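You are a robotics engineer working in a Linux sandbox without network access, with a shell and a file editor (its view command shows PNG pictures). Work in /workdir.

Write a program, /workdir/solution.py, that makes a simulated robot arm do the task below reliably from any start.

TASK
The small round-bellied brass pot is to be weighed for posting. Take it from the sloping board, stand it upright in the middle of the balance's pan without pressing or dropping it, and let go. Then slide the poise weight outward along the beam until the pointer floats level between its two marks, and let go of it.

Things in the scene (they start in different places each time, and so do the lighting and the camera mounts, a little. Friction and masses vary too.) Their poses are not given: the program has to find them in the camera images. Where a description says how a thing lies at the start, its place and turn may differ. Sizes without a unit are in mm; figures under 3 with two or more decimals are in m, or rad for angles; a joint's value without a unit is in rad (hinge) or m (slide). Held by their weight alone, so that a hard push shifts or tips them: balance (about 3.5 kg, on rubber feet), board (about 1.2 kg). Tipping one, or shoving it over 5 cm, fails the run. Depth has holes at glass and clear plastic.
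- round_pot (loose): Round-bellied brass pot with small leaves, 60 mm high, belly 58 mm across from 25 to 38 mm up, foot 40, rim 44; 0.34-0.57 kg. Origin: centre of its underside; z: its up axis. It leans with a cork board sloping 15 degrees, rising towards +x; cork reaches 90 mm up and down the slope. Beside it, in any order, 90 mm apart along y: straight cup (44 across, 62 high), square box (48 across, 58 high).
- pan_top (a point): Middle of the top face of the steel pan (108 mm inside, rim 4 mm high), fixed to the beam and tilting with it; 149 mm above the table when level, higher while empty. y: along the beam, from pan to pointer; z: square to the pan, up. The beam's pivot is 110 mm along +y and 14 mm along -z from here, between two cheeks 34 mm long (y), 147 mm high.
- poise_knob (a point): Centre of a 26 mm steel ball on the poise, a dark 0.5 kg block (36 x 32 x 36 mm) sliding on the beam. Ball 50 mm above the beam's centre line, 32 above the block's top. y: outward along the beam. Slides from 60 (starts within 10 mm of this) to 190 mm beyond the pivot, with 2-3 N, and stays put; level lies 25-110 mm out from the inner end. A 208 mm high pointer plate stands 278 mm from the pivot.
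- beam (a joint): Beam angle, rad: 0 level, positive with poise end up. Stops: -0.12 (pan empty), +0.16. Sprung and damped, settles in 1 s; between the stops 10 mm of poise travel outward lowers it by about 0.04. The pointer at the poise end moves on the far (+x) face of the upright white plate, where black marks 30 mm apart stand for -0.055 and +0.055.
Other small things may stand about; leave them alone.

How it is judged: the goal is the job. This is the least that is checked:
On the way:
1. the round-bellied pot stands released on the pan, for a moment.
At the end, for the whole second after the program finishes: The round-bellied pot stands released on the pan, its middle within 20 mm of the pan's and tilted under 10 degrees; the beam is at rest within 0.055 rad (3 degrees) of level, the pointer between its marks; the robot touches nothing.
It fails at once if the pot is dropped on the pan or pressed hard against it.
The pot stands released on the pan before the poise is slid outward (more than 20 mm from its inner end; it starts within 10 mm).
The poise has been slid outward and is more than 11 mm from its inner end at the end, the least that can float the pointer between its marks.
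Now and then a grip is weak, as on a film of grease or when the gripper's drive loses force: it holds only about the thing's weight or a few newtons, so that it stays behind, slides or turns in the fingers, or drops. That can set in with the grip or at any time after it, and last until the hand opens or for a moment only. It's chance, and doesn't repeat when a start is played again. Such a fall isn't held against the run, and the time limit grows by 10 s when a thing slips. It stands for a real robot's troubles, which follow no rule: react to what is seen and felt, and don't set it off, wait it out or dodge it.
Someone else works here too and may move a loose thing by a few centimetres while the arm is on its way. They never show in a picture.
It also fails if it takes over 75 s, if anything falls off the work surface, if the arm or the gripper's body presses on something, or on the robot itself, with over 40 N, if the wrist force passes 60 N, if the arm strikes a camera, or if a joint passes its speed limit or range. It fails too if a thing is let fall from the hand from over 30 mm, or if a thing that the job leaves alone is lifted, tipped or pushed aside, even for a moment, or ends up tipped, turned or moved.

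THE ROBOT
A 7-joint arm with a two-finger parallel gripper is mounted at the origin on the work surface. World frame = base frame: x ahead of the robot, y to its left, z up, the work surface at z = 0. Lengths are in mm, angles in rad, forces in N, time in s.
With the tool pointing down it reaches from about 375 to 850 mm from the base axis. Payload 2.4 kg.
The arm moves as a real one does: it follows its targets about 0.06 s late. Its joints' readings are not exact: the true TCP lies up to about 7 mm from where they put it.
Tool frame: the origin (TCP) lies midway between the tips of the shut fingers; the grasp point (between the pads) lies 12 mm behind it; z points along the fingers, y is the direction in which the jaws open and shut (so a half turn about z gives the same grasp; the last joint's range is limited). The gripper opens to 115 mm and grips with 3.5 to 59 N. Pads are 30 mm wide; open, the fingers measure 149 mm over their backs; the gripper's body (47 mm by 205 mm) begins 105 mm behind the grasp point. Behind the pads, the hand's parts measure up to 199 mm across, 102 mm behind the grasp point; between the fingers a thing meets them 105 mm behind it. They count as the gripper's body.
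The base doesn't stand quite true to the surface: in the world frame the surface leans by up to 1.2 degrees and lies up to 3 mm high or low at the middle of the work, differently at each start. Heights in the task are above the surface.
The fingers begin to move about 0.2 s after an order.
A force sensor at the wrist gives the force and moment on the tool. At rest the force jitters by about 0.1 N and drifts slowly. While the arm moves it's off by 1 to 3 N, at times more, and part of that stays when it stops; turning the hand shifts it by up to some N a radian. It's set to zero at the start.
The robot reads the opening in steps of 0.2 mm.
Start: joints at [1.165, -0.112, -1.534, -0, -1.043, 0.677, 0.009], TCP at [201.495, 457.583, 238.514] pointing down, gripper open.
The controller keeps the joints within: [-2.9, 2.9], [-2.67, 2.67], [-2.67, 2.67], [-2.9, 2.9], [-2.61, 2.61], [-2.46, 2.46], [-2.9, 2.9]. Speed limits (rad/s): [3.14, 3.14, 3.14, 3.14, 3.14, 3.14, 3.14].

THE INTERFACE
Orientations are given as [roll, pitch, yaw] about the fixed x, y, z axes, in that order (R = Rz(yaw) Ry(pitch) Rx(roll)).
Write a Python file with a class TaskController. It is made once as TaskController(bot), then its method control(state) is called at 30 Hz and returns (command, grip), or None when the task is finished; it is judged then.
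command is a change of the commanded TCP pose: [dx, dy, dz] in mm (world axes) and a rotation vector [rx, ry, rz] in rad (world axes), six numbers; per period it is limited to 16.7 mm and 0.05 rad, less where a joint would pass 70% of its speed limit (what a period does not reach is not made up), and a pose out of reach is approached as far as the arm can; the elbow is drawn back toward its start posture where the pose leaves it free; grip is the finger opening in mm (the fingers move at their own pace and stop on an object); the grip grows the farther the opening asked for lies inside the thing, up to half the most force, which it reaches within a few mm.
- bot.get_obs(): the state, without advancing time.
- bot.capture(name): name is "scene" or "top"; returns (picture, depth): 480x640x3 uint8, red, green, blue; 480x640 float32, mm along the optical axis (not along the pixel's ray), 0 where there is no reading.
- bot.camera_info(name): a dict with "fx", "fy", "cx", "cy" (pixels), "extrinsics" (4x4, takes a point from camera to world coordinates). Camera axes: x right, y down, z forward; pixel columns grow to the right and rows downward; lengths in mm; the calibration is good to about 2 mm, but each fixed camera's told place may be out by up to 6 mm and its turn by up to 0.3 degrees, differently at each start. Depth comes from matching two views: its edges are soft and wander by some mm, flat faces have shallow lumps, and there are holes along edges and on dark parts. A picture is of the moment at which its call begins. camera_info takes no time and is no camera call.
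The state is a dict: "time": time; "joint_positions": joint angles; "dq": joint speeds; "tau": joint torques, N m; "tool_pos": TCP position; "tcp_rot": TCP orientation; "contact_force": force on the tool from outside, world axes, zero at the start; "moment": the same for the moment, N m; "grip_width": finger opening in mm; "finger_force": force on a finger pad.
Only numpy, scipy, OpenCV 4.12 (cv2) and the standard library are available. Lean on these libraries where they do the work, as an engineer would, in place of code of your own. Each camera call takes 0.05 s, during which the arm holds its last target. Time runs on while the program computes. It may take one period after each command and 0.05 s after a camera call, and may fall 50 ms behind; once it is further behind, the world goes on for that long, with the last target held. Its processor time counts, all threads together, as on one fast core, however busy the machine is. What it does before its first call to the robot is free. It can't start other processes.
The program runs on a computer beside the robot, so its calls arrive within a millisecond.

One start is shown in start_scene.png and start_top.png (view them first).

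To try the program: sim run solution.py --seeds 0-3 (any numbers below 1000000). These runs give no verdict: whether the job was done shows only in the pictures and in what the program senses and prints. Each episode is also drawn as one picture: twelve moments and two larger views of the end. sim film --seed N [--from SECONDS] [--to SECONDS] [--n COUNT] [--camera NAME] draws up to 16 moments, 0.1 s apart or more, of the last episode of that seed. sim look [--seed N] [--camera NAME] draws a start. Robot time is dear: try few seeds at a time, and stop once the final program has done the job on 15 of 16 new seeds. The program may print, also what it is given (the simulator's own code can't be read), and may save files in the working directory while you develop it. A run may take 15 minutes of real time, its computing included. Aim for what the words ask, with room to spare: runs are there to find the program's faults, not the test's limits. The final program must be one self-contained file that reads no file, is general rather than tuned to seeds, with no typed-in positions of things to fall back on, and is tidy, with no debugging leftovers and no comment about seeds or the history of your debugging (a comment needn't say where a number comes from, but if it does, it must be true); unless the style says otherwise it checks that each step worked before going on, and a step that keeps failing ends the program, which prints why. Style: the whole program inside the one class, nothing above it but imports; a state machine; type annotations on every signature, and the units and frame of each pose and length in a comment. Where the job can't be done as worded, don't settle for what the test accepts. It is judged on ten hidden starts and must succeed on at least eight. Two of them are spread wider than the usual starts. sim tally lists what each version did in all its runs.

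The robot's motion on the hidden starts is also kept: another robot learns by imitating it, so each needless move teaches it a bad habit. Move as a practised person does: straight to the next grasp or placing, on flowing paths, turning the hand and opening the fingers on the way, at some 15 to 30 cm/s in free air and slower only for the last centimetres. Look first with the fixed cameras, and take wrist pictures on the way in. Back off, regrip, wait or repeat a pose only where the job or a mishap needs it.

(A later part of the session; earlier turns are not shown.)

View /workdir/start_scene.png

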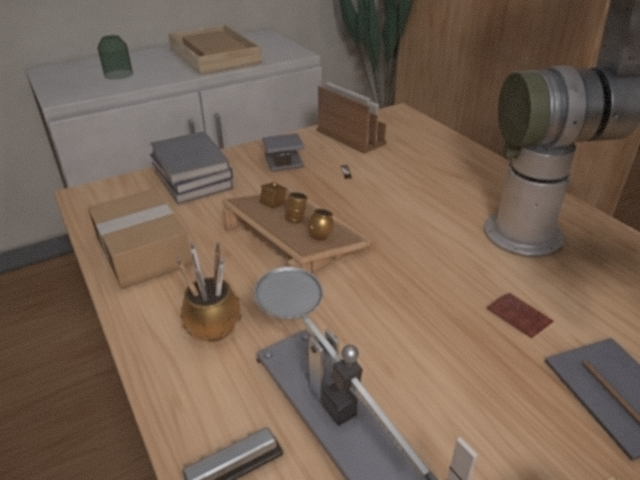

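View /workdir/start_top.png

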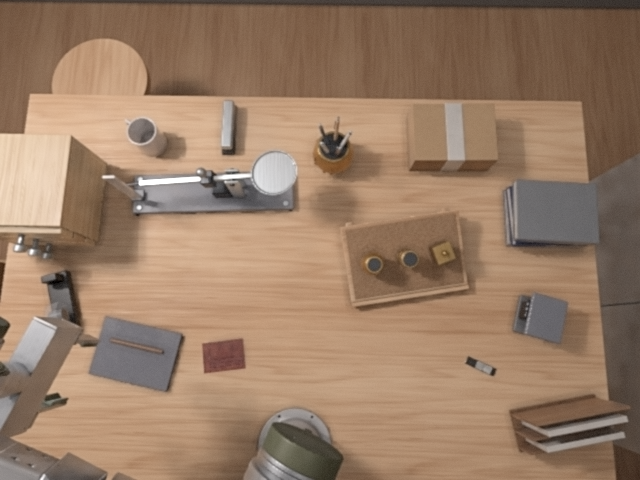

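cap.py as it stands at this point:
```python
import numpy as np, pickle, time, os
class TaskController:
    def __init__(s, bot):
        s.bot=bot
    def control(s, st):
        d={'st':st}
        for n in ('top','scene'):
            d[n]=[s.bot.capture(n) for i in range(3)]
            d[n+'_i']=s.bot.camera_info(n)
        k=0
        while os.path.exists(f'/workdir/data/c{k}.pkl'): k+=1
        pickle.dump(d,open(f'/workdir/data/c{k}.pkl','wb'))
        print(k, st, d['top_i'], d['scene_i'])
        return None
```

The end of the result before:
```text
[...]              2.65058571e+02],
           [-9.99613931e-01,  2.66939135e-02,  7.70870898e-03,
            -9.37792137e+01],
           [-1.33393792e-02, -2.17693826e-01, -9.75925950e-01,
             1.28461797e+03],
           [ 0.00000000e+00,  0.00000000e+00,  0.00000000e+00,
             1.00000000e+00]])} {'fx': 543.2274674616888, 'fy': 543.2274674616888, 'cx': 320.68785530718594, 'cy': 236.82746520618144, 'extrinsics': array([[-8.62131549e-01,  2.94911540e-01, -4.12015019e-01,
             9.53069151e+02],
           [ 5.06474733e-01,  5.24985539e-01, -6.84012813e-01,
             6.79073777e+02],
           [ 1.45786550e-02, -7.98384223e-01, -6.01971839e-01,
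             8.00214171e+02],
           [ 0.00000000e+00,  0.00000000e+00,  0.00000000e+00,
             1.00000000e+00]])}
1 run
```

```bash
cd /workdir; sim run cap.py --seeds 1-11 | grep -v '^      ' | cut -c1-100; ls pics data
cat > v.py <<'E'
import pickle,numpy as np,cv2
D=[pickle.load(open(f'data/c{k}.pkl','rb')) for k in range(12)]
for n in ('top','scene'):
    ims=[d[n][0][0][...,::-1] for d in D]
    cv2.imwrite(f'm_{n}.png',np.vstack([np.hstack(ims[i*3:i*3+3]) for i in range(4)]))
E
python3 v.py
```

View /workdir/m_top.png

View /workdir/m_scene.png

```text
seed 1: ran (1.6 s)
  peaks (forces smoothed over 0.04 s; joint_speed as a share of its limit): {'wrist_N': 1.18, 'joint
  printed:
    4 {'time': 0.0, 'joint_positions': array([ 1.16500231e+00, -1.06772150e-01, -1.54425508e+00, -1.
seed 2: ran (1.6 s)
  peaks (forces smoothed over 0.04 s; joint_speed as a share of its limit): {'wrist_N': 0.14, 'joint
  printed:
    2 {'time': 0.0, 'joint_positions': array([ 1.16474888e+00, -1.06210802e-01, -1.53371043e+00,  1.
seed 3: ran (1.6 s)
  peaks (forces smoothed over 0.04 s; joint_speed as a share of its limit): {'wrist_N': 0.12, 'joint
  printed:
    3 {'time': 0.0, 'joint_positions': array([ 1.16459265e+00, -1.06221334e-01, -1.53371885e+00,  1.
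seed 4: ran (1.6 s)
  peaks (forces smoothed over 0.04 s; joint_speed as a share of its limit): {'wrist_N': 0.15, 'joint
  printed:
    1 {'time': 0.0, 'joint_positions': array([ 1.16486455e+00, -1.06423237e-01, -1.53373410e+00,  1.
seed 5: ran (1.6 s)
  peaks (forces smoothed over 0.04 s; joint_speed as a share of its limit): {'wrist_N': 1.24, 'joint
  printed:
    5 {'time': 0.0, 'joint_positions': array([ 1.16480843e+00, -1.06573948e-01, -1.54422312e+00,  1.
seed 6: ran (1.6 s)
  peaks (forces smoothed over 0.04 s; joint_speed as a share of its limit): {'wrist_N': 1.24, 'joint
  printed:
    6 {'time': 0.0, 'joint_positions': array([ 1.16490556e+00, -1.06739403e-01, -1.54423751e+00,  1.
seed 7: ran (1.6 s)
  peaks (forces smoothed over 0.04 s; joint_speed as a share of its limit): {'wrist_N': 0.14, 'joint
  printed:
    7 {'time': 0.0, 'joint_positions': array([ 1.16468286e+00, -1.06168803e-01, -1.53371760e+00,  1.
seed 8: ran (1.6 s)
  peaks (forces smoothed over 0.04 s; joint_speed as a share of its limit): {'wrist_N': 1.24, 'joint
  printed:
    8 {'time': 0.0, 'joint_positions': array([ 1.16484836e+00, -1.06756288e-01, -1.54425358e+00,  1.
seed 9: ran (1.6 s)
  peaks (forces smoothed over 0.04 s; joint_speed as a share of its limit): {'wrist_N': 1.22, 'joint
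  printed:
    9 {'time': 0.0, 'joint_positions': array([ 1.16491068e+00, -1.06833306e-01, -1.54422902e+00,  1.
seed 10: ran (1.6 s)
  peaks (forces smoothed over 0.04 s; joint_speed as a share of its limit): {'wrist_N': 1.21, 'joint
  printed:
    10 {'time': 0.0, 'joint_positions': array([ 1.16491198e+00, -1.06682639e-01, -1.54423292e+00,  1
seed 11: ran (1.6 s)
  peaks (forces smoothed over 0.04 s; joint_speed as a share of its limit): {'wrist_N': 1.19, 'joint
  printed:
    11 {'time': 0.0, 'joint_positions': array([ 1.16472651e+00, -1.06735943e-01, -1.54424726e+00,  1
11 run
data:
c0.pkl
c1.pkl
c10.pkl
c11.pkl
c2.pkl
c3.pkl
c4.pkl
c5.pkl
c6.pkl
c7.pkl
c8.pkl
c9.pkl

pics:
```

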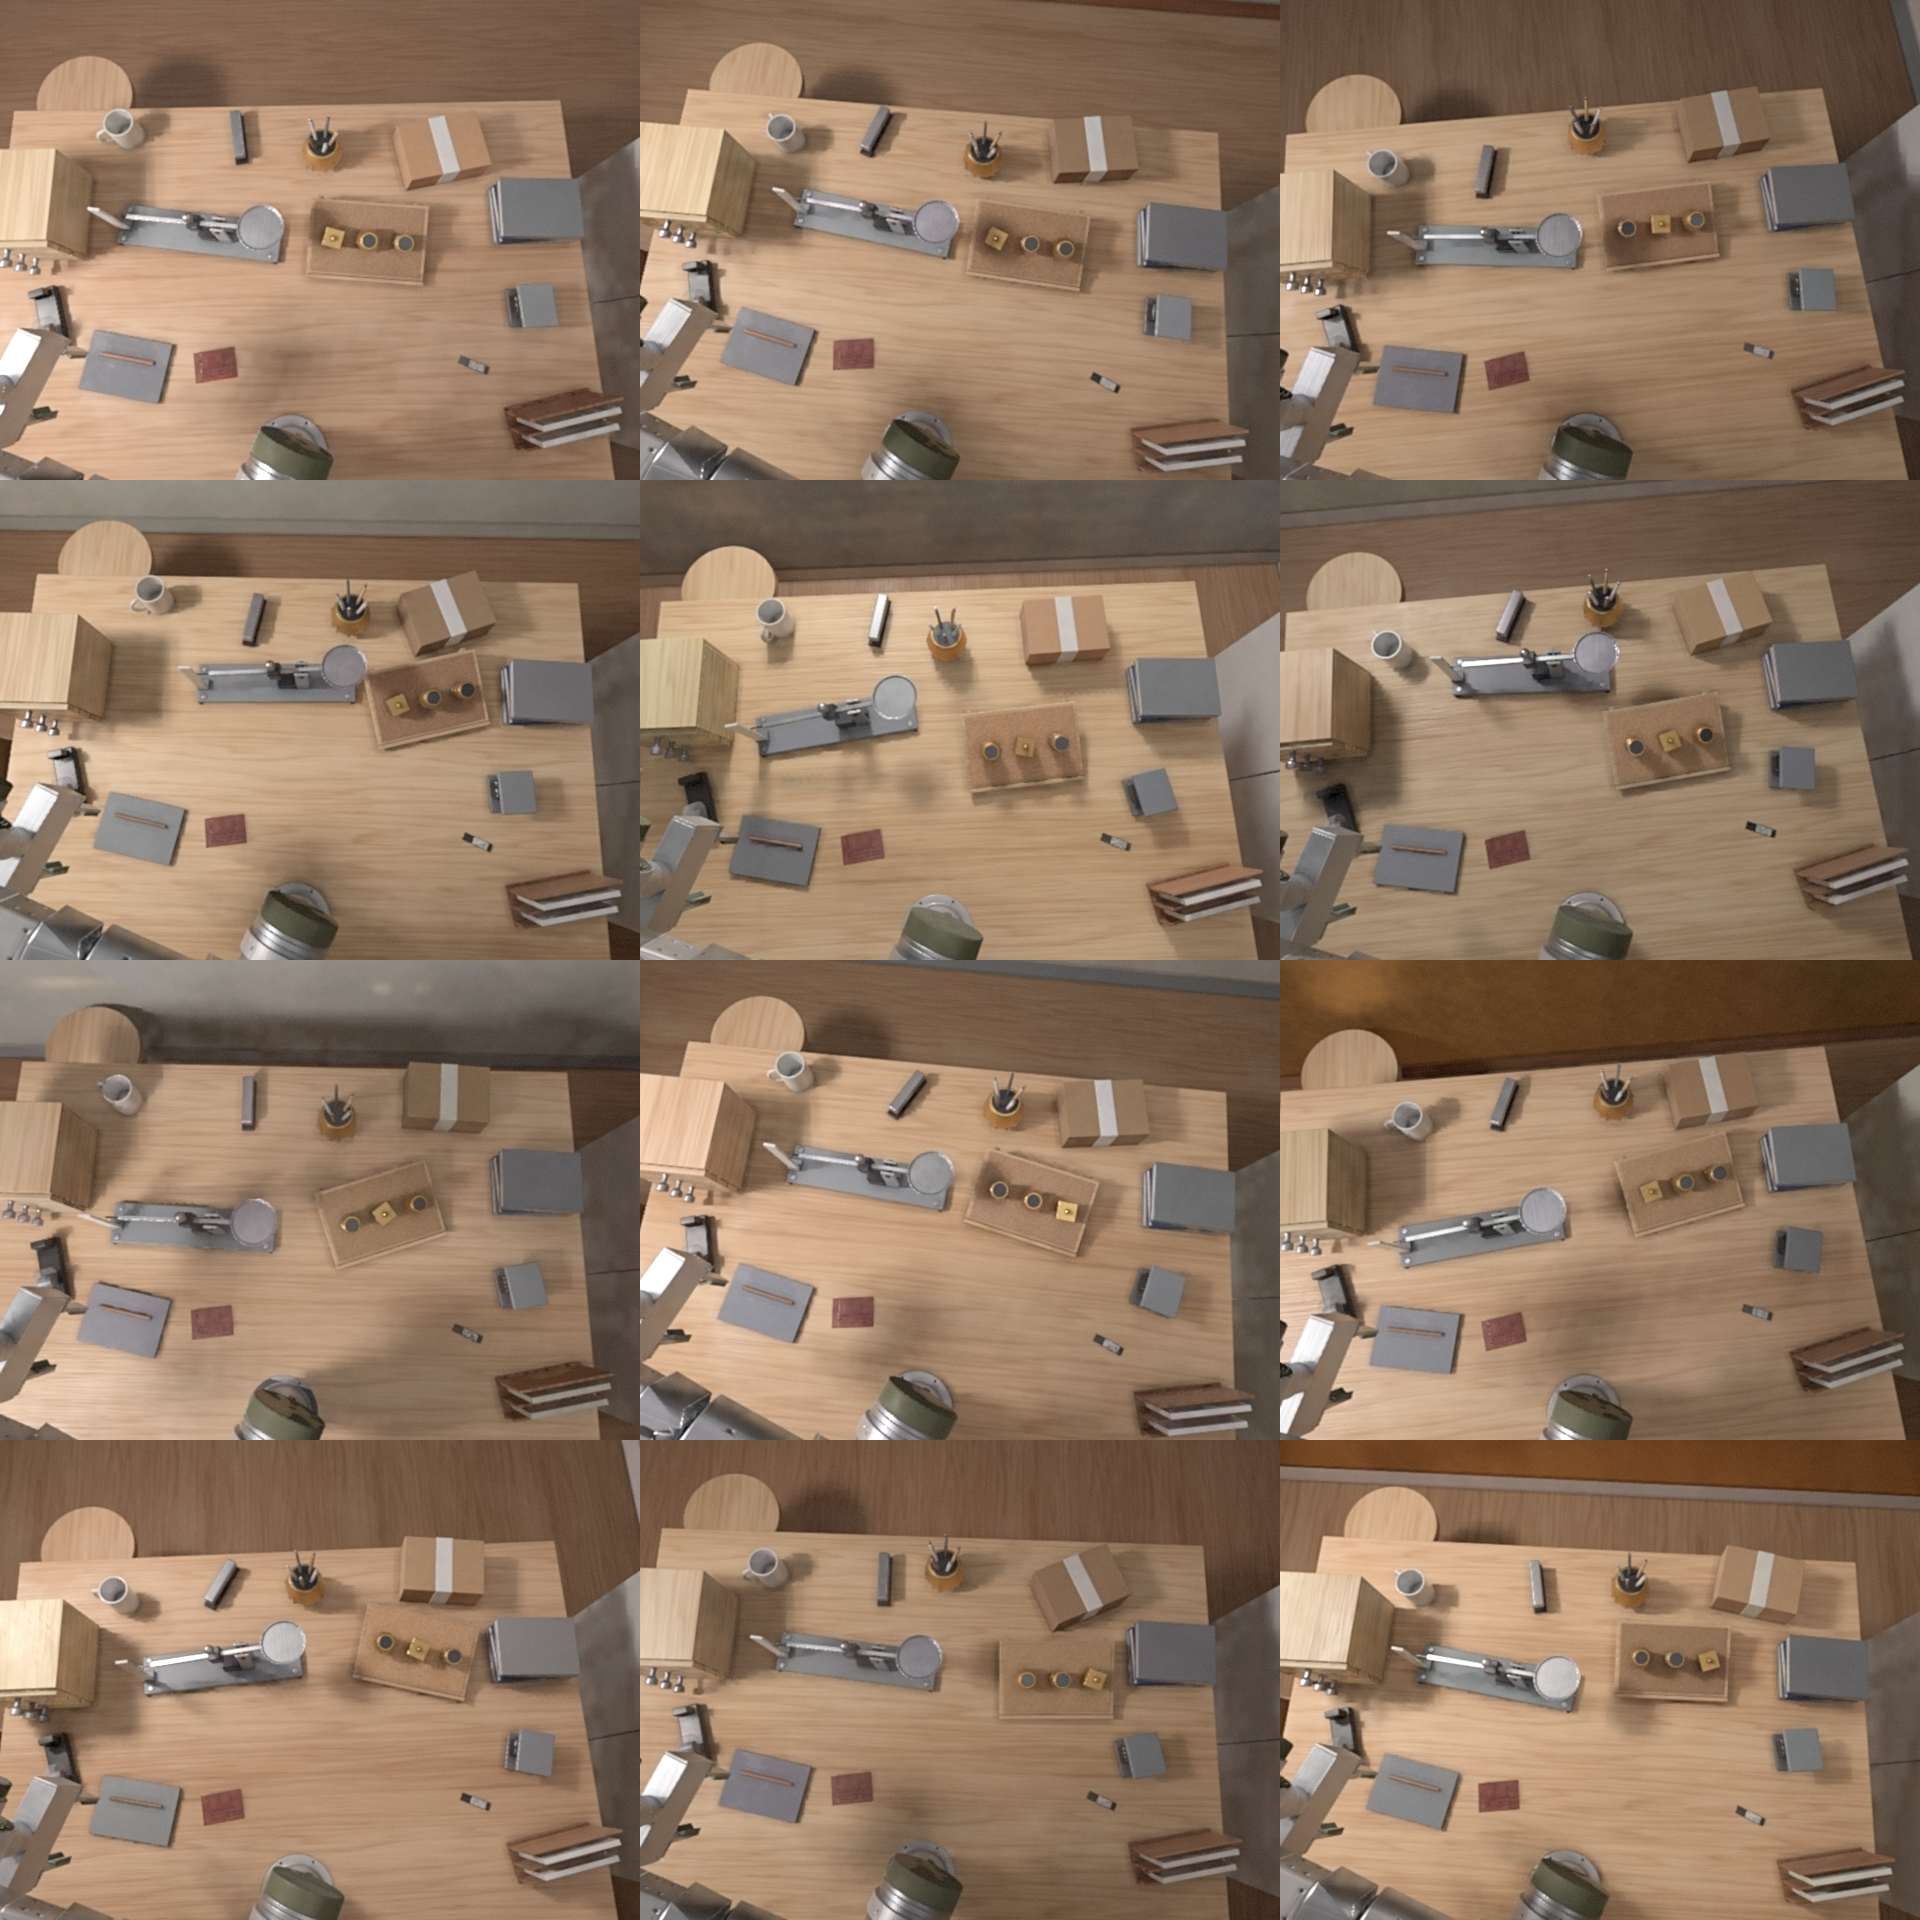

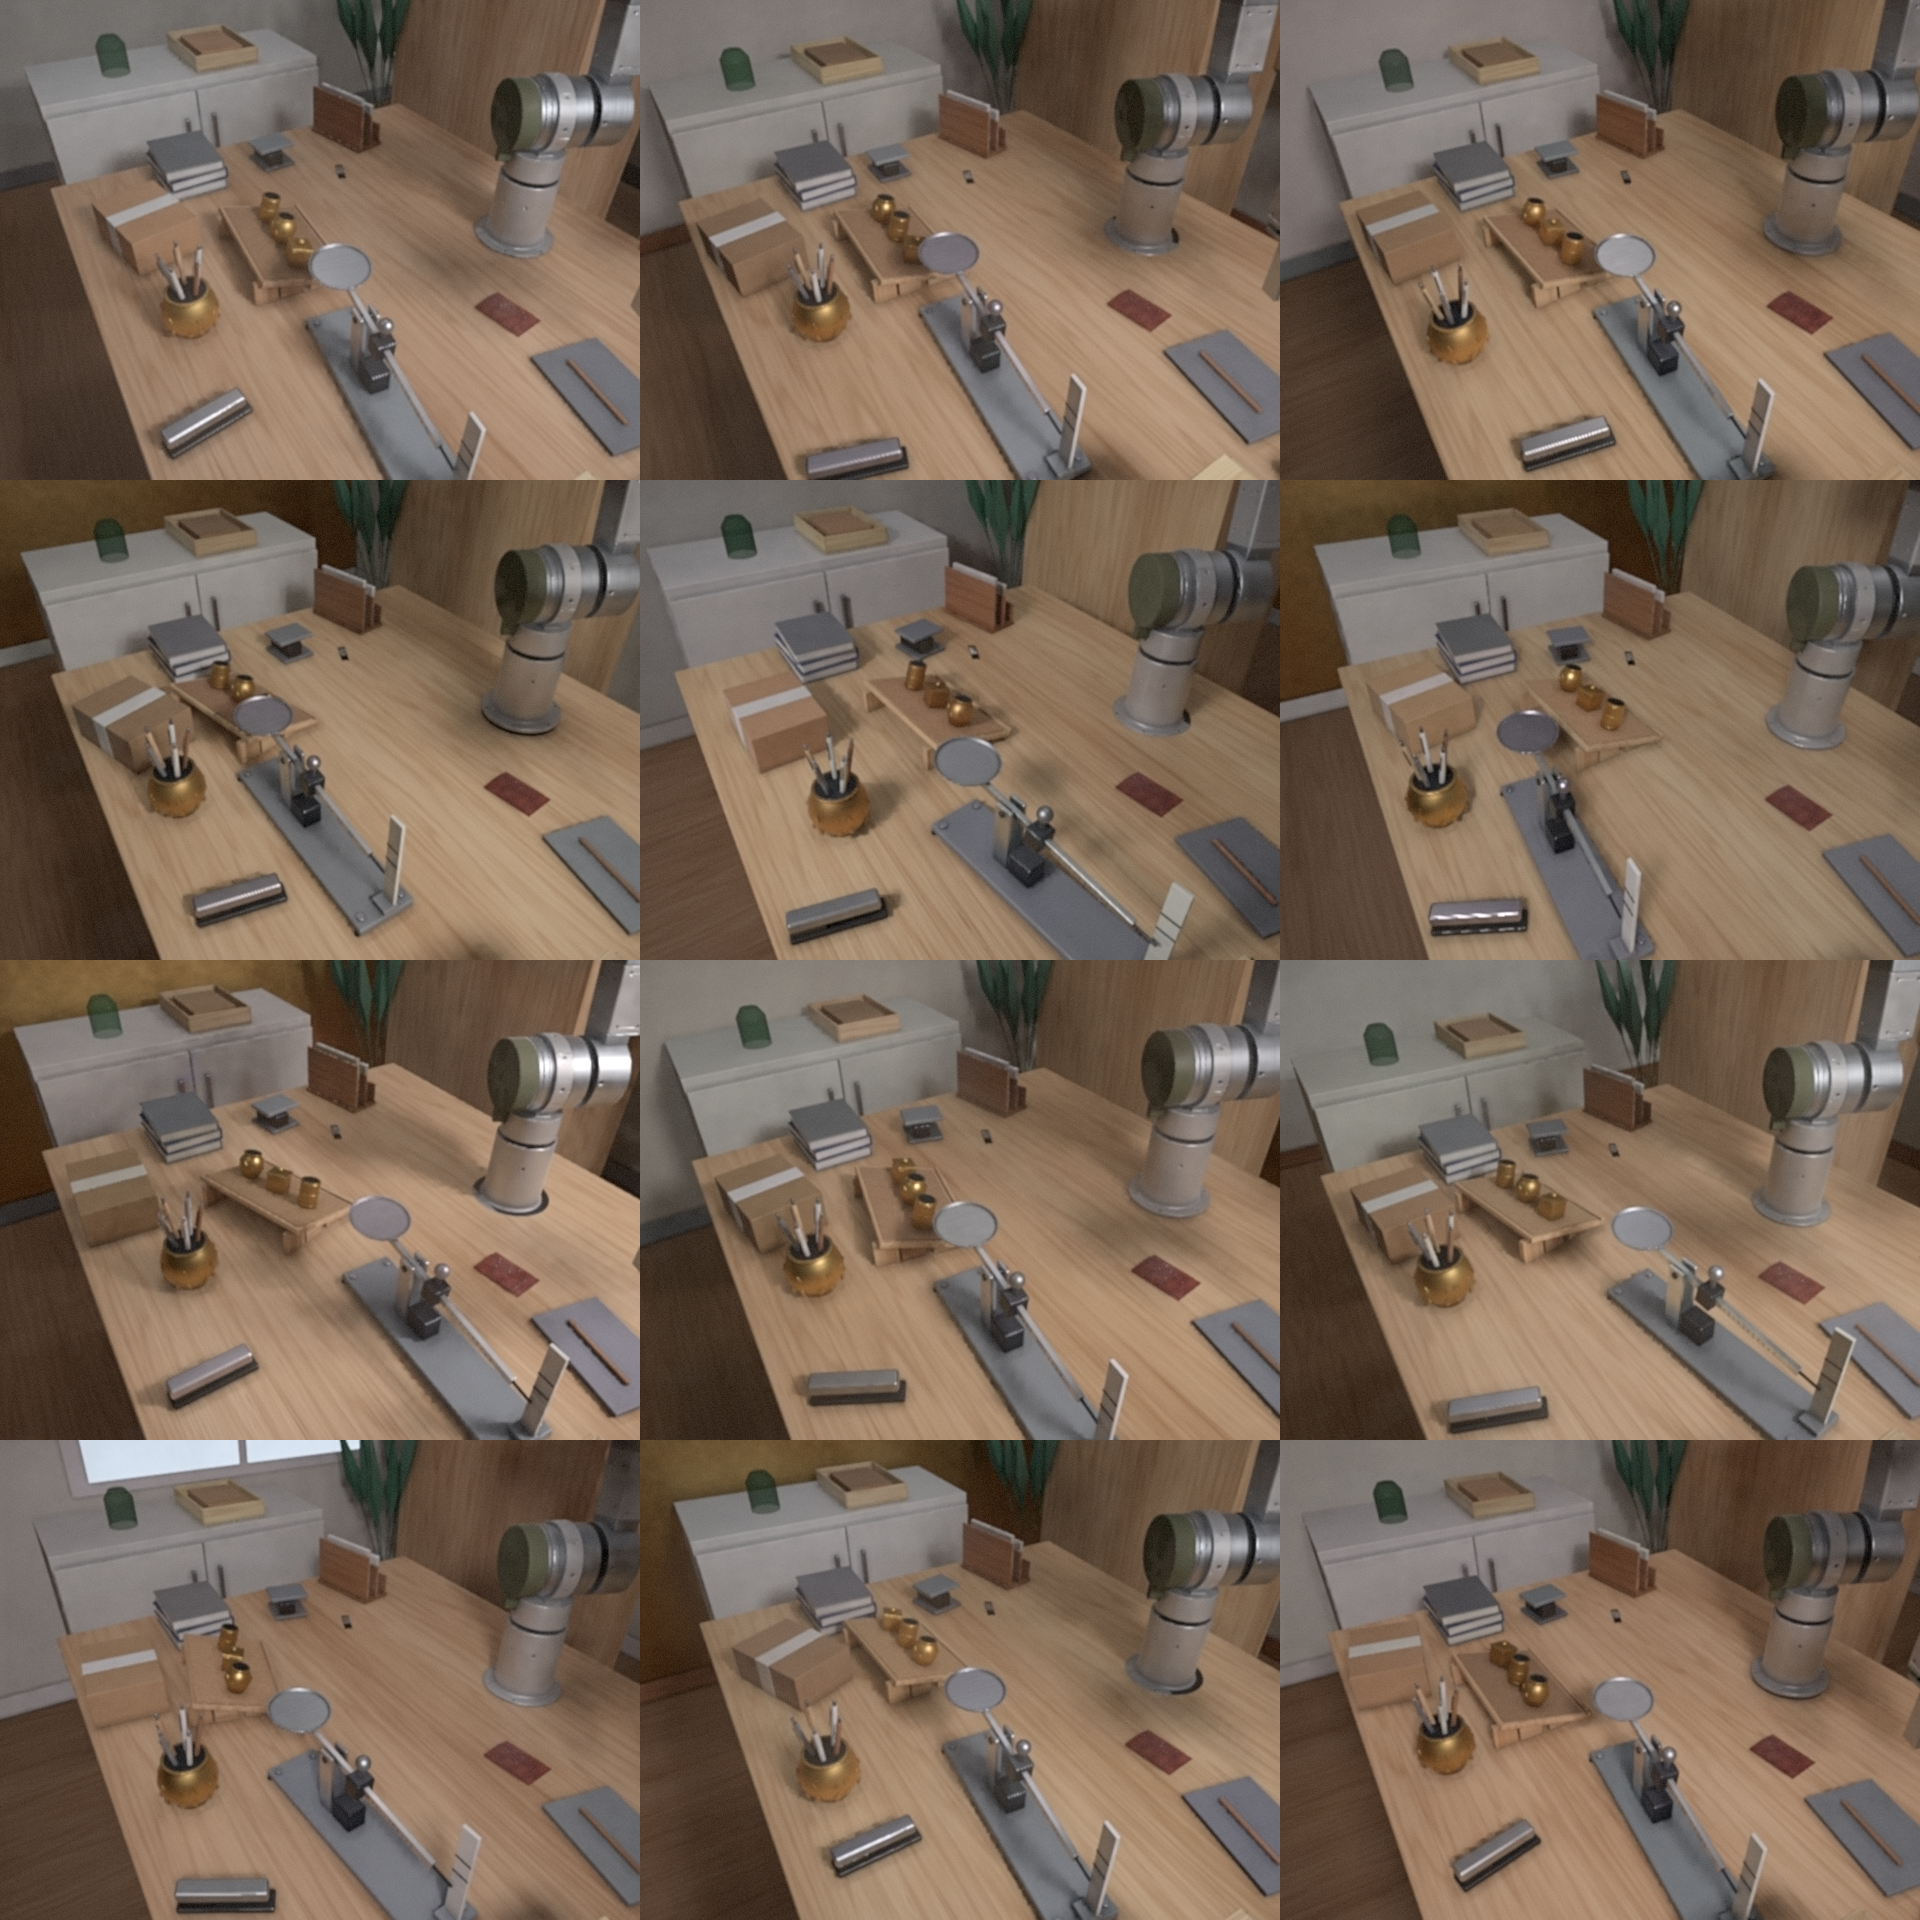

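```bash
cd /workdir; cat > lib.py <<'E'
import pickle,numpy as np,cv2
def load(k): return pickle.load(open(f'/workdir/data/c{k}.pkl','rb'))
def cloud(dep,i):
    v,u=np.mgrid[:480,:640]
    p=np.dstack([(u-i['cx'])/i['fx']*dep,(v-i['cy'])/i['fy']*dep,dep])
    E=i['extrinsics']; P=p@E[:3,:3].T+E[:3,3]; P[dep<=0]=np.nan
    return P
def cm(z,lo,hi):
    o=cv2.applyColorMap(np.clip(np.nan_to_num((z-lo)/(hi-lo))*255,0,255).astype(np.uint8),cv2.COLORMAP_TURBO); o[np.isnan(z)]=0; return o
def up(a,f): return cv2.resize(a,None,fx=f,fy=f,interpolation=cv2.INTER_NEAREST)
E
cat > v.py <<'E'
from lib import *
d=load(0)
P=cloud(d['top'][0][1],d['top_i']); 
a=[d['top'][0][0][...,::-1],cm(P[...,2],-10,210)]
cv2.imwrite('a.png',np.vstack([up(x[180:300,70:450],5) for x in a]))
P2=cloud(d['scene'][0][1],d['scene_i'])
a=[d['scene'][0][0][...,::-1],cm(P2[...,2],-10,210)]
cv2.imwrite('b.png',np.hstack([up(x[180:480,200:510],3) for x in a]))
for n in ('top','scene'):
    x=d[n][0][1];y=d[n][1][1];m=(x>0)&(y>0); print(n,np.median(abs(x-y)[m]),np.std((x-y)[300:330,300:400]), np.std(d[n][0][0].astype(float)-d[n][1][0]))
print(np.round(P[290:340:4,280:400:8,2],1))
E
python3 v.py
```

View /workdir/a.png

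View /workdir/b.png

```text
top 3.3271484 111.09224 2.4490039166427637
scene 3.4528809 274.09088 3.042104020250719
[[ 0.3 -2.1  0.4 -1.7  2.4  5.1  2.1  7.6  5.2  1.5 -2.9 -3.4  5.9  3.7
  -0.8]
 [-1.5  7.5  5.6  1.5  8.2 -0.5 -3.9  1.7  1.8  5.6 -3.9  2.6  4.7 -2.5
   0.9]
 [-0.5  3.3  1.7  3.5  3.6  2.3  4.   1.3  5.8  7.4  2.2  0.2  4.2 -4.6
   2.4]
 [ 3.3 -2.  -5.5  5.4 10.3 -1.1  2.4 -4.4  1.6  5.3  1.4 -4.9  0.2  0.2
   1.1]
 [-0.3 -2.  -1.8  1.3 -1.3  4.9  0.3  1.4  6.   6.4 -5.  -5.  -0.7 -3.3
  -0.5]
 [ 1.6 -1.2 -2.5 -1.8  0.5 -0.9  3.2  7.3  3.4  3.9  0.6 -2.3 -1.1 -5.5
  -1.2]
 [ 5.9  2.6  0.9  3.2  5.9  2.5  2.1  2.7  4.9 -4.2 -4.   1.9 -1.3 -2.3
  -3.8]
 [ 5.9  0.4  2.8  0.   3.2 -1.   2.5 -1.1  5.9 -0.8 -0.4  1.8 -1.5  1.1
  -1.6]
 [ 2.8  3.9  1.7  3.8 -0.6 -1.6  1.6  5.   6.1  4.2 -1.7  1.   0.2 -7.7
  -0.9]
 [-0.6  2.1  2.   1.5  0.8 -0.7 -3.   4.1  3.8  3.6  3.2 -0.1  0.5  0.8
  -2.5]
 [ 5.1  4.2  2.4  0.5  3.6  5.2  3.   0.   1.3 -0.  -2.1 -0.5 -3.1  4.8
   0.5]
 [11.  -2.2  2.9  2.9  4.5  1.8  2.4 -0.5  0.4  2.3  4.  -1.4 -6.2  1.1
  -1.1]
 [ 9.9 -1.9  3.1  1.5 -2.2  1.9  0.4  1.5  0.8 -2.6  1.9 -2.1 -4.6 -3.1
  -1.2]]
```

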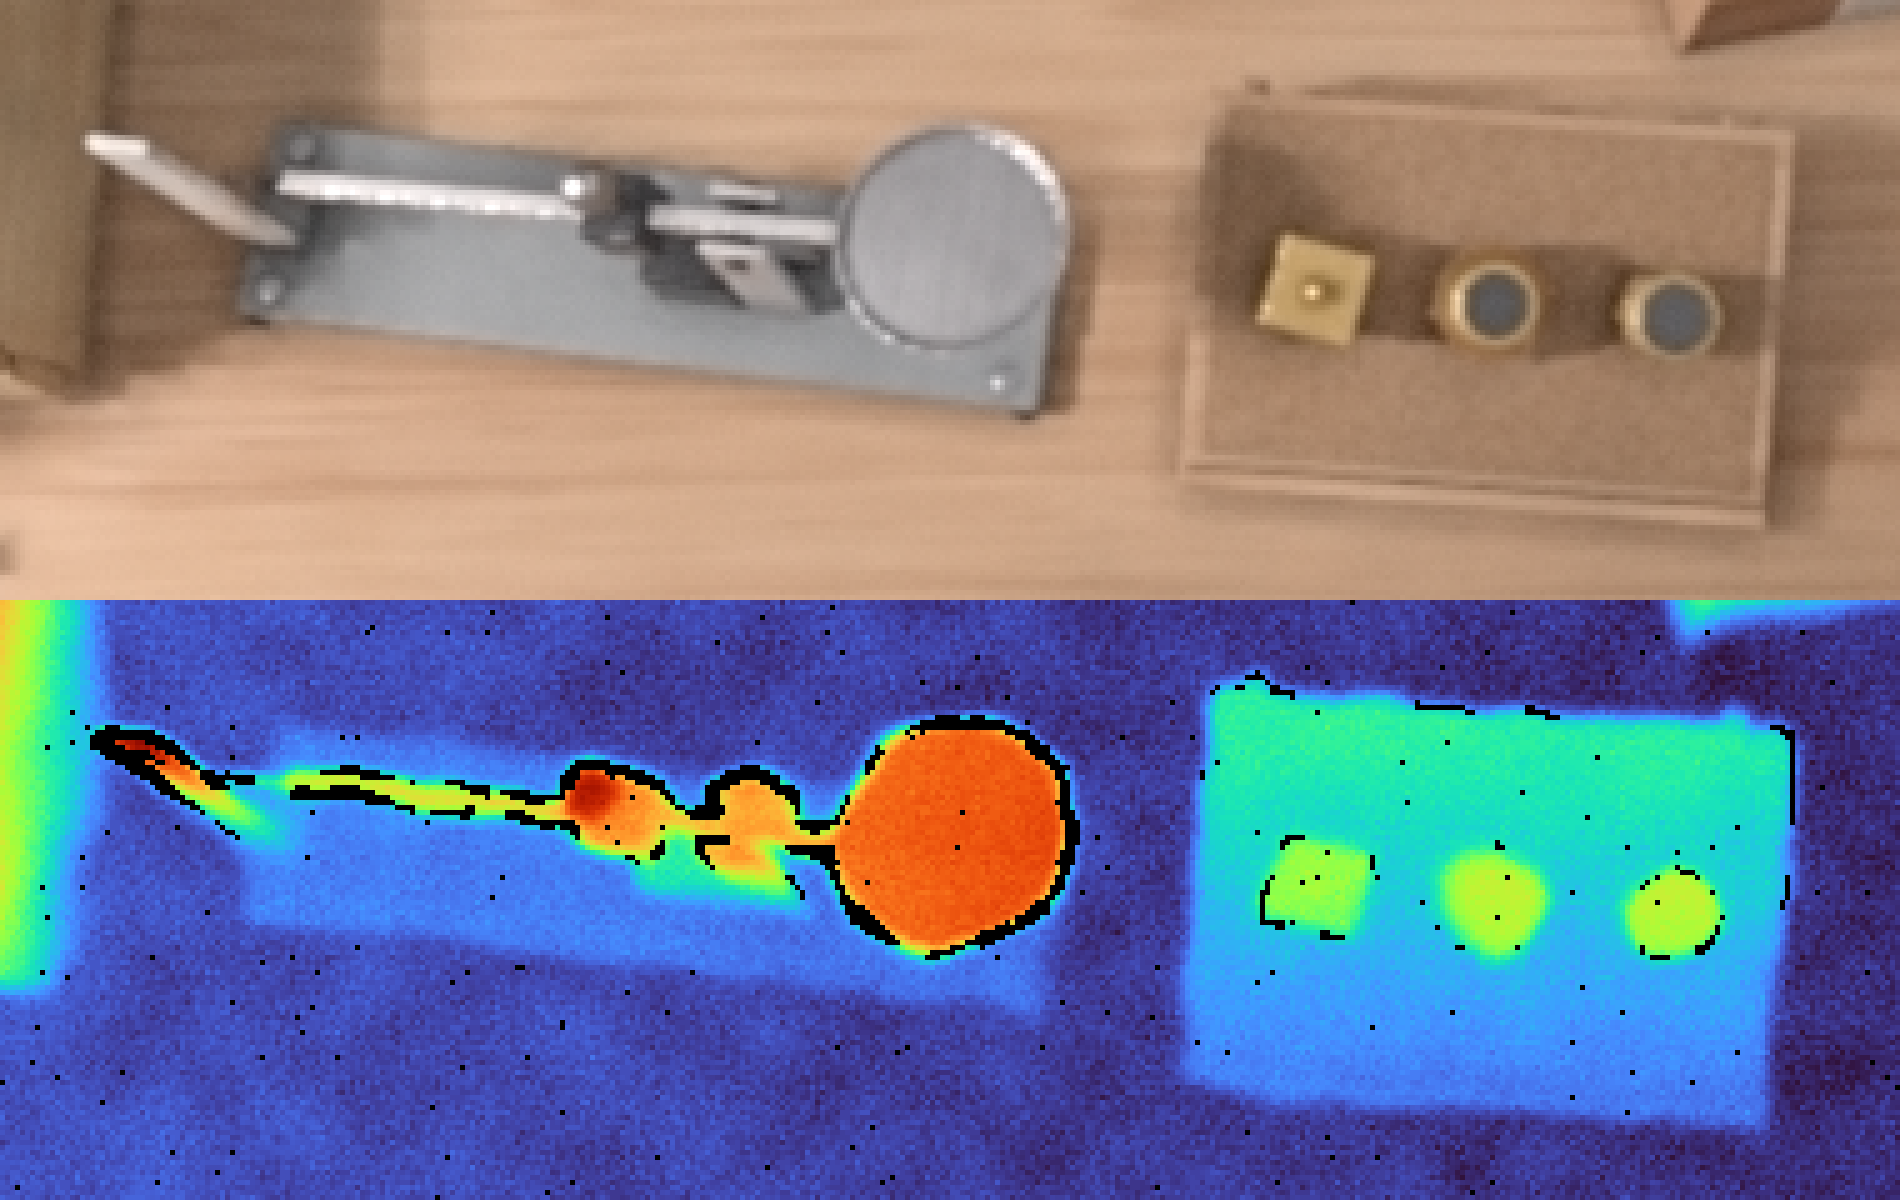

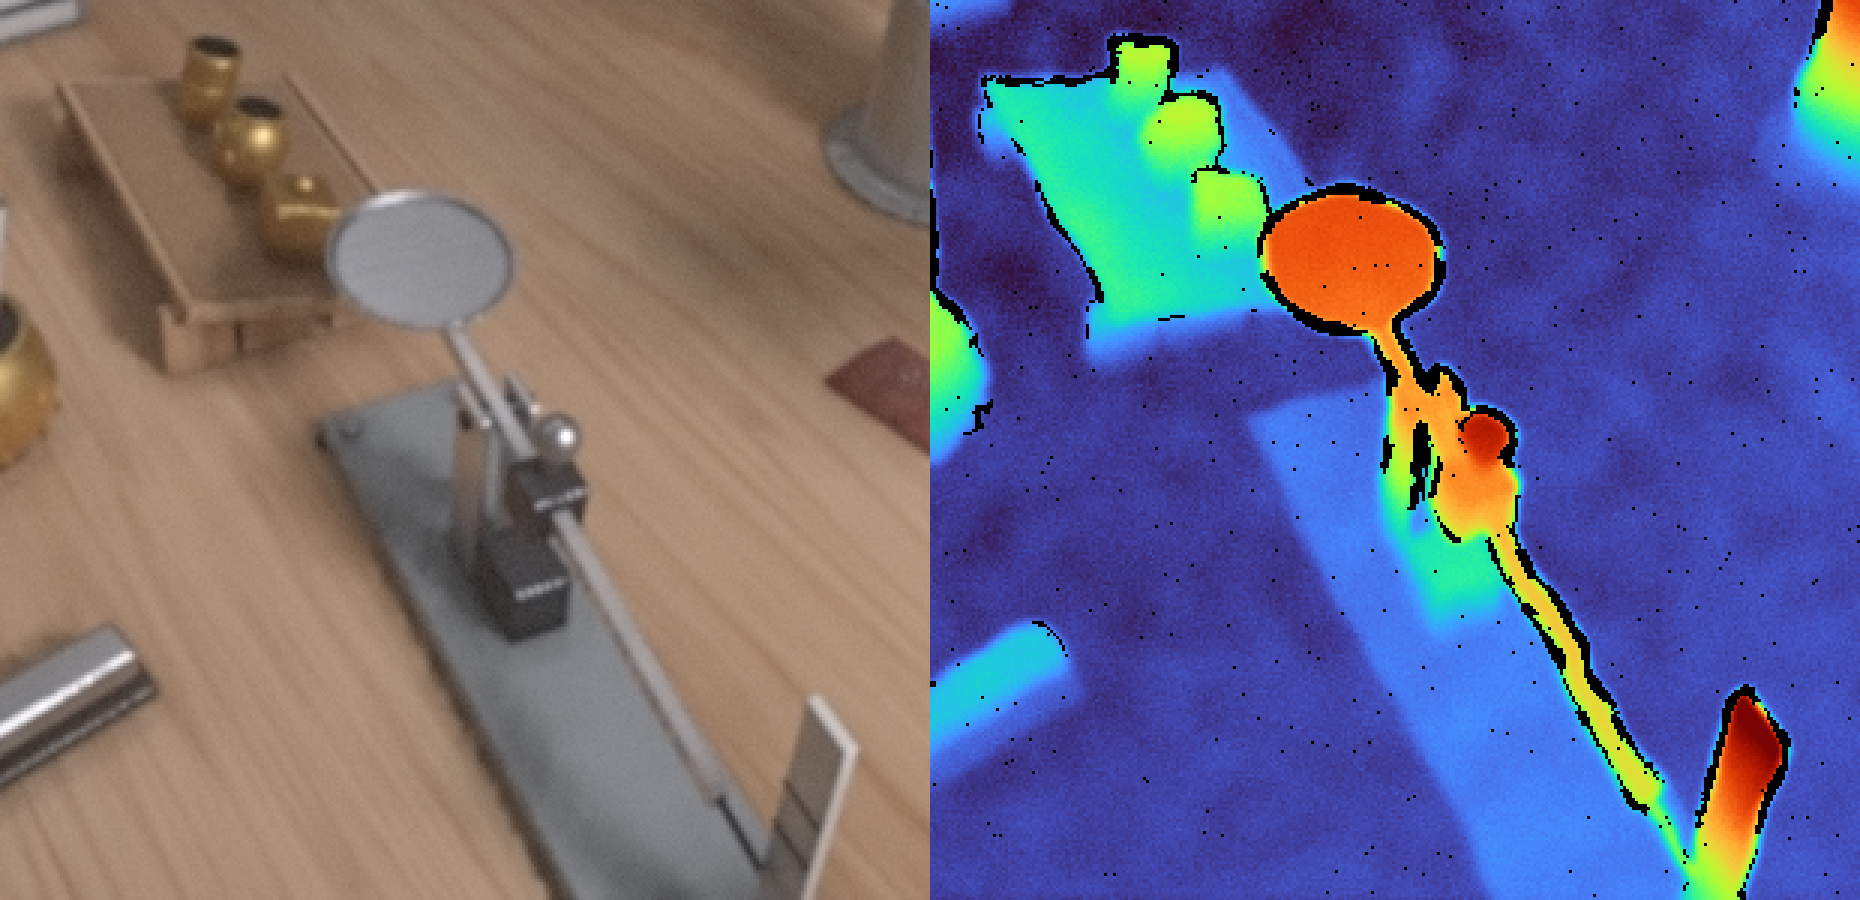

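```bash
cd /workdir; cat > per.py <<'E'
from lib import *
from scipy import ndimage as ni
def plane(p,tols):
    keep=np.ones(len(p),bool)
    A=np.c_[p[:,:2],np.ones(len(p))]
    for t in tols:
        c=np.linalg.lstsq(A[keep],p[keep,2],rcond=None)[0]; keep=abs(A@c-p[:,2])<t
    return c
def avg(fr):
    im=np.mean([f[0] for f in fr],0); d=np.array([f[1] for f in fr]); n=(d>0).sum(0)
    return im.astype(np.uint8), np.where(n>0,d.sum(0)/np.maximum(n,1),0)
def table(P):
    p=P[::4,::4].reshape(-1,3); p=p[(abs(p[:,2])<30)&(p[:,0]>100)&(abs(p[:,1])<500)]
    return plane(p,(15,8,6,5,5))
def board(P,H):
    ok=np.isfinite(H); w=cv2.blur(ok.astype(np.float32),(7,7))
    S=cv2.blur(np.nan_to_num(P).astype(np.float32),(7,7))/np.maximum(w,1e-3)[...,None]
    du=np.roll(S,-4,1)-np.roll(S,4,1); dv=np.roll(S,-4,0)-np.roll(S,4,0)
    n=np.cross(dv,du); n/=np.linalg.norm(n,axis=2,keepdims=True)+1e-9
    m=(n@np.array([-.259,0,.966])>np.cos(.16))&(H>12)&(H<110)
    l,k=ni.label(m); m=l==1+np.argmax(np.bincount(l.ravel())[1:])
    c=plane(P[m],(6,5,5))
    for _ in range(2):
        r=P[...,2]-P[...,:2]@c[:2]-c[2]
        l,k=ni.label(ni.binary_opening((abs(r)<7)&(H>15),iterations=2)); m=l==np.argmax(np.bincount(l[m])[1:])+1
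        c=plane(P[ni.binary_erosion(m,iterations=2)],(6,5,5))
    return c,m
def proj(p,i):
    E=i['extrinsics']; q=(p-E[:3,3])@E[:3,:3]
    return np.stack([q[...,0]/q[...,2]*i['fx']+i['cx'],q[...,1]/q[...,2]*i['fy']+i['cy']],-1)
if __name__=='__main__':
  rows=[]
  for k in range(12):
    d=load(k); im,dep=avg(d['top'][:1]); P=cloud(dep,d['top_i']); t=table(P); H=P[...,2]-P[...,:2]@t[:2]-t[2]
    im2,dep2=avg(d['scene'][:1]); P2=cloud(dep2,d['scene_i']); t2=table(P2)
    c,m=board(P,H); n=np.r_[-c[:2],1]; n/=np.linalg.norm(n)
    nt=np.r_[-t[:2],1]; cen=P[m].mean(0)
    print(k,'table',np.round([t[0]*57,t[1]*57,t@[500,0,1]],2),np.round([t2[0]*57,t2[1]*57,t2@[500,0,1]],2),'slope',np.degrees(np.arccos(n@nt/np.linalg.norm(nt))).round(1),'yaw',np.degrees(np.arctan2(c[1]-t[1],c[0]-t[0])).round(1),cen.round(),m.sum())
    h=(P[...,2]-P[...,:2]@c[:2]-c[2])*n[2]
    h2=(P2[...,2]-P2[...,:2]@c[:2]-c[2])*n[2]
    u,v=proj(cen+n*40,d['top_i']).astype(int); u2,v2=proj(cen+n*40,d['scene_i']).astype(int)
    rows.append(np.hstack([cv2.resize(x,None,fx=3,fy=3,interpolation=cv2.INTER_CUBIC) for x in (im[v-40:v+40,u-60:u+60,::-1],cm(h,-10,70)[v-40:v+40,u-60:u+60],im2[v2-40:v2+40,u2-50:u2+50,::-1],cm(h2,-10,70)[v2-40:v2+40,u2-50:u2+50])]))
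  cv2.imwrite('a.png',np.vstack(rows[:6]));cv2.imwrite('b.png',np.vstack(rows[6:]))
E
python3 per.py
```

View /workdir/a.png

```text
0 table [-0.12  0.74  3.01] [-0.28  0.88  2.37] slope 15.1 yaw -5.6 [ 526. -207.   47.] 7068
1 table [-0.82 -0.16 -2.69] [-0.86 -0.11  6.65] slope 15.2 yaw -4.0 [ 539. -247.   44.] 6575
2 table [0.35 0.8  3.33] [ 0.14  1.08 -4.16] slope 14.7 yaw 1.1 [ 562. -243.   48.] 6314
3 table [ 1.07  0.13 -3.39] [ 1.19  0.22 -1.69] slope 15.2 yaw 15.7 [ 579. -342.   45.] 6200
4 table [-1.1   0.27 -3.9 ] [-0.97  0.12 -5.93] slope 15.2 yaw 4.3 [ 455. -231.   42.] 6595
5 table [-0.07  1.03 -0.78] [-0.24  0.85  3.4 ] slope 14.9 yaw 5.1 [ 451. -247.   42.] 6915
6 table [-0.81 -0.03  1.62] [-0.74  0.22  4.71] slope 14.4 yaw 17.5 [ 501. -238.   49.] 6578
7 table [0.74 0.88 1.21] [0.31 0.92 3.11] slope 14.0 yaw -11.1 [ 519. -225.   36.] 4529
8 table [-0.44 -0.05 -2.91] [-0.32 -0.29  1.53] slope 14.5 yaw 10.0 [ 554. -313.   44.] 6491
9 table [-0.72 -0.44 -4.63] [-0.71 -0.25 -9.5 ] slope 15.2 yaw -15.6 [ 613. -344.   43.] 6240
10 table [-0.85  0.64  1.76] [-0.68  0.52  0.53] slope 14.8 yaw 1.8 [ 517. -346.   44.] 6633
11 table [ 0.22 -0.4  -8.8 ] [ 0.24 -0.44 -1.  ] slope 13.9 yaw 1.8 [ 553. -257.   29.] 3863
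```

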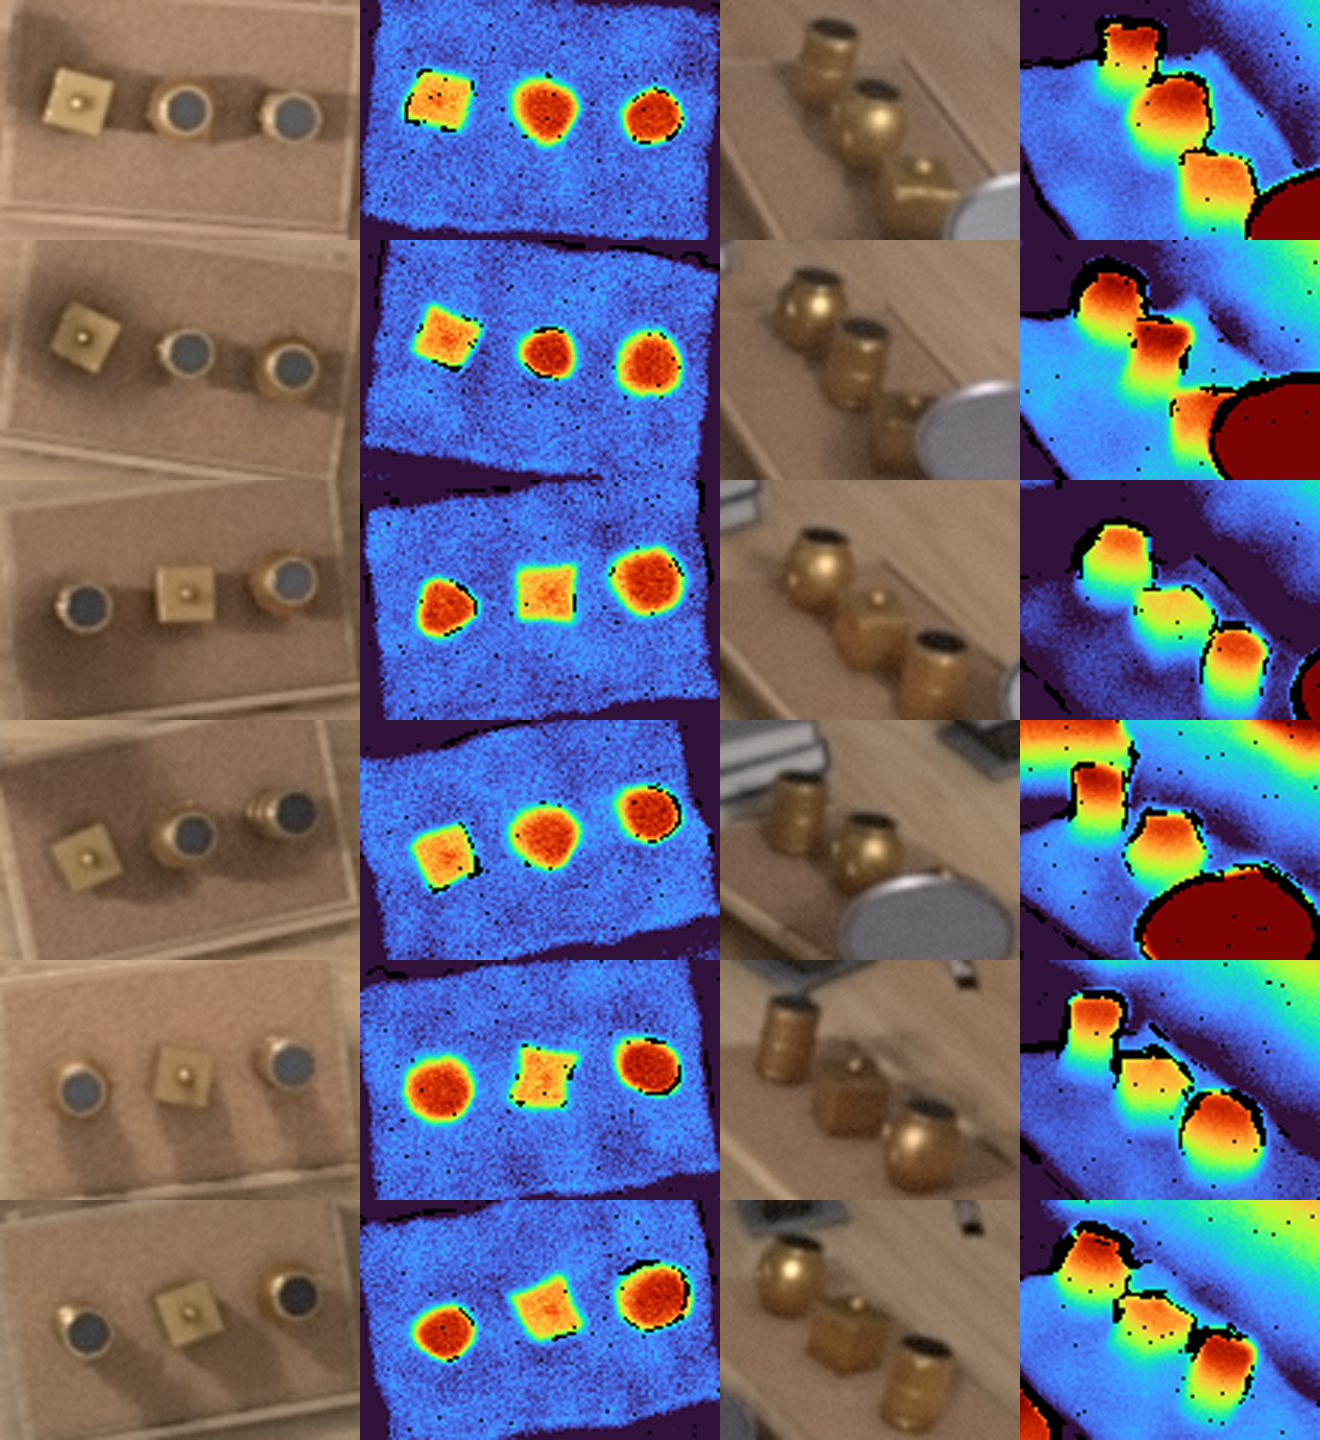

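```bash
cd /workdir; cat > p2.py <<'E'
from per import *
for k in range(12):
    d=load(k); 
    im,dep=avg(d['top'][:1]); P=cloud(dep,d['top_i']); t=table(P); H=P[...,2]-P[...,:2]@t[:2]-t[2]
    c,m=board(P,H); n=np.r_[-c[:2],1]; n/=np.linalg.norm(n); cen=P[m].mean(0)
    print(k)
    for f in range(2):
      im,dep=avg(d['top'][f:f+1]); P=cloud(dep,d['top_i'])
      h=(P[...,2]-P[...,:2]@c[:2]-c[2])*n[2]
      ix=ni.distance_transform_edt(np.isnan(h),return_distances=False,return_indices=True); hf=h[ix[0],ix[1]]
      l,K=ni.label((hf>22)&(hf<80)); o=[]
      hsv=cv2.cvtColor(im,cv2.COLOR_RGB2HSV)
      for j in range(1,K+1):
        b=l==j
        if 150<b.sum()<900:
            p=np.nanmean(P[b],0)
            if np.linalg.norm(p-cen)<170:
                s=(np.median(dep[b])/d['top_i']['fx'])**2
                top=b&(hf>45); 
                o.append(f"y{p[1]:.0f} A{b.sum()*s:.0f} h{np.percentile(hf[b],75):.0f} S{np.percentile(hsv[...,1][top],25):.0f} g{(hsv[...,1][b]<60).sum()*s:.0f}")
      print('   ',' | '.join(sorted(o)))
    # balance
    l,K=ni.label((H>148)&(H<178))
    for j in range(1,K+1):
        b=l==j
        if 1200<b.sum()<2600:
            b2=ni.binary_erosion(ni.binary_fill_holes(b),iterations=3)&b
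            if b2.sum()<800: continue
            cp=plane(P[b2],(6,5)); print('   pan',b.sum(),P[b2].mean(0).round(),H[b2].mean().round(1),(cp[:2]-t[:2]).round(3))
E
python3 p2.py
```

```text
0
    y-120 A2232 h46 S113 g0 | y-208 A2367 h59 S46 g480 | y-298 A1809 h61 S23 g632
    y-118 A2329 h47 S113 g0 | y-208 A2586 h60 S49 g479 | y-298 A1830 h60 S24 g627
 ** On entry to DLASCL parameter number  4 had an illegal value
 ** On entry to DLASCL parameter number  4 had an illegal value
Traceback (most recent call last):
  File "/workdir/p2.py", line 29, in <module>
    cp=plane(P[b2],(6,5)); print('   pan',b.sum(),P[b2].mean(0).round(),H[b2].mean().round(1),(cp[:2]-t[:2]).round(3))
  File "/workdir/per.py", line 7, in plane
    c=np.linalg.lstsq(A[keep],p[keep,2],rcond=None)[0]; keep=abs(A@c-p[:,2])<t
      ~~~~~~~~~~~~~~~^^^^^^^^^^^^^^^^^^^^^^^^^^^^^^
numpy.linalg.LinAlgError: SVD did not converge in Linear Least Squares
```

```bash
cd /workdir; sed -i 's/    # balance/    H=P[...,2]-P[...,:2]@t[:2]-t[2]/' p2.py; python3 p2.py
```

```text
0
    y-120 A2232 h46 S113 g0 | y-208 A2367 h59 S46 g480 | y-298 A1809 h61 S23 g632
    y-118 A2329 h47 S113 g0 | y-208 A2586 h60 S49 g479 | y-298 A1830 h60 S24 g627
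   pan 1464 [548.  56. 166.] 162.6 [ 0.009 -0.098]
1
    y-159 A2105 h48 S120 g0 | y-249 A1658 h62 S24 g548 | y-336 A2531 h59 S58 g443
    y-160 A2029 h49 S121 g0 | y-247 A1799 h62 S29 g548 | y-336 A2568 h60 S56 g449
   pan 1322 [556.  -1. 158.] 161.3 [ 0.002 -0.131]
2
    y-156 A1997 h59 S24 g563 | y-248 A2328 h47 S121 g0 | y-336 A2900 h60 S47 g576
    y-156 A1689 h58 S19 g536 | y-249 A2420 h46 S122 g0 | y-336 A3213 h61 S55 g581
   pan 1423 [535.  14. 166.] 162.4 [-0.007 -0.12 ]
3
    y-258 A2219 h47 S118 g0 | y-345 A2591 h57 S48 g459 | y-432 A2146 h61 S42 g536
    y-258 A2243 h46 S119 g0 | y-345 A2571 h58 S51 g485 | y-433 A2176 h61 S42 g530
   pan 1371 [ 628. -117.  162.] 162.9 [-0.018 -0.125]
4
    y-143 A2639 h60 S44 g538 | y-233 A2235 h46 S122 g0 | y-320 A2153 h63 S29 g659
    y-143 A2567 h60 S39 g551 | y-234 A2448 h47 S121 g0 | y-321 A2058 h62 S18 g656
   pan 1315 [578.  92. 157.] 162.3 [ 0.027 -0.125]
5
    y-163 A1844 h61 S28 g518 | y-254 A2145 h47 S118 g0 | y-343 A2807 h61 S85 g371
    y-164 A1912 h61 S32 g505 | y-253 A2167 h48 S119 g0 | y-343 A2858 h60 S83 g353
   pan 1343 [674. -90. 160.] 162.9 [-0.029 -0.122]
6
    y-166 A1936 h61 S44 g494 | y-250 A2360 h45 S113 g0 | y-331 A2529 h57 S68 g338
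    y-165 A2073 h61 S47 g501 | y-251 A2390 h46 S114 g0 | y-331 A2609 h58 S70 g358
   pan 1454 [463.  69. 165.] 162.6 [ 0.012 -0.124]
7
    y-157 A1856 h64 S28 g571 | y-246 A2347 h59 S48 g450 | y-335 A2555 h49 S107 g7
    y-157 A1828 h64 S29 g564 | y-245 A2439 h59 S55 g449 | y-336 A2617 h49 S107 g7
   pan 1380 [566.  17. 165.] 162.5 [-0.003 -0.14 ]
8
    y-227 A2355 h46 S116 g0 | y-312 A2659 h59 S46 g493 | y-403 A1828 h61 S21 g589
    y-227 A2421 h47 S116 g0 | y-312 A2653 h59 S52 g500 | y-403 A2111 h62 S31 g588
   pan 1430 [499.  51. 160.] 162.9 [-0.013 -0.135]
9
    y-252 A2613 h58 S63 g412 | y-345 A2103 h48 S120 g0 | y-426 A1825 h62 S32 g518
    y-252 A2742 h60 S68 g412 | y-345 A2299 h49 S120 g0 | y-426 A1765 h61 S26 g520
   pan 1325 [627.  11. 156.] 162.1 [ 0.047 -0.094]
10
    y-260 A2578 h60 S53 g518 | y-351 A1883 h61 S27 g619 | y-442 A2556 h47 S120 g0
    y-260 A2728 h60 S58 g518 | y-350 A2017 h63 S30 g590 | y-442 A2428 h48 S123 g0
   pan 1376 [547.  13. 165.] 163.6 [-0.041 -0.133]
11
    y-167 A3045 h60 S76 g457 | y-255 A2050 h65 S34 g569 | y-344 A2762 h48 S117 g0
    y-165 A2925 h59 S68 g449 | y-257 A1917 h63 S30 g570 | y-345 A2730 h49 S117 g0
   pan 1376 [506.  46. 154.] 162.8 [-0.024 -0.129]
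```

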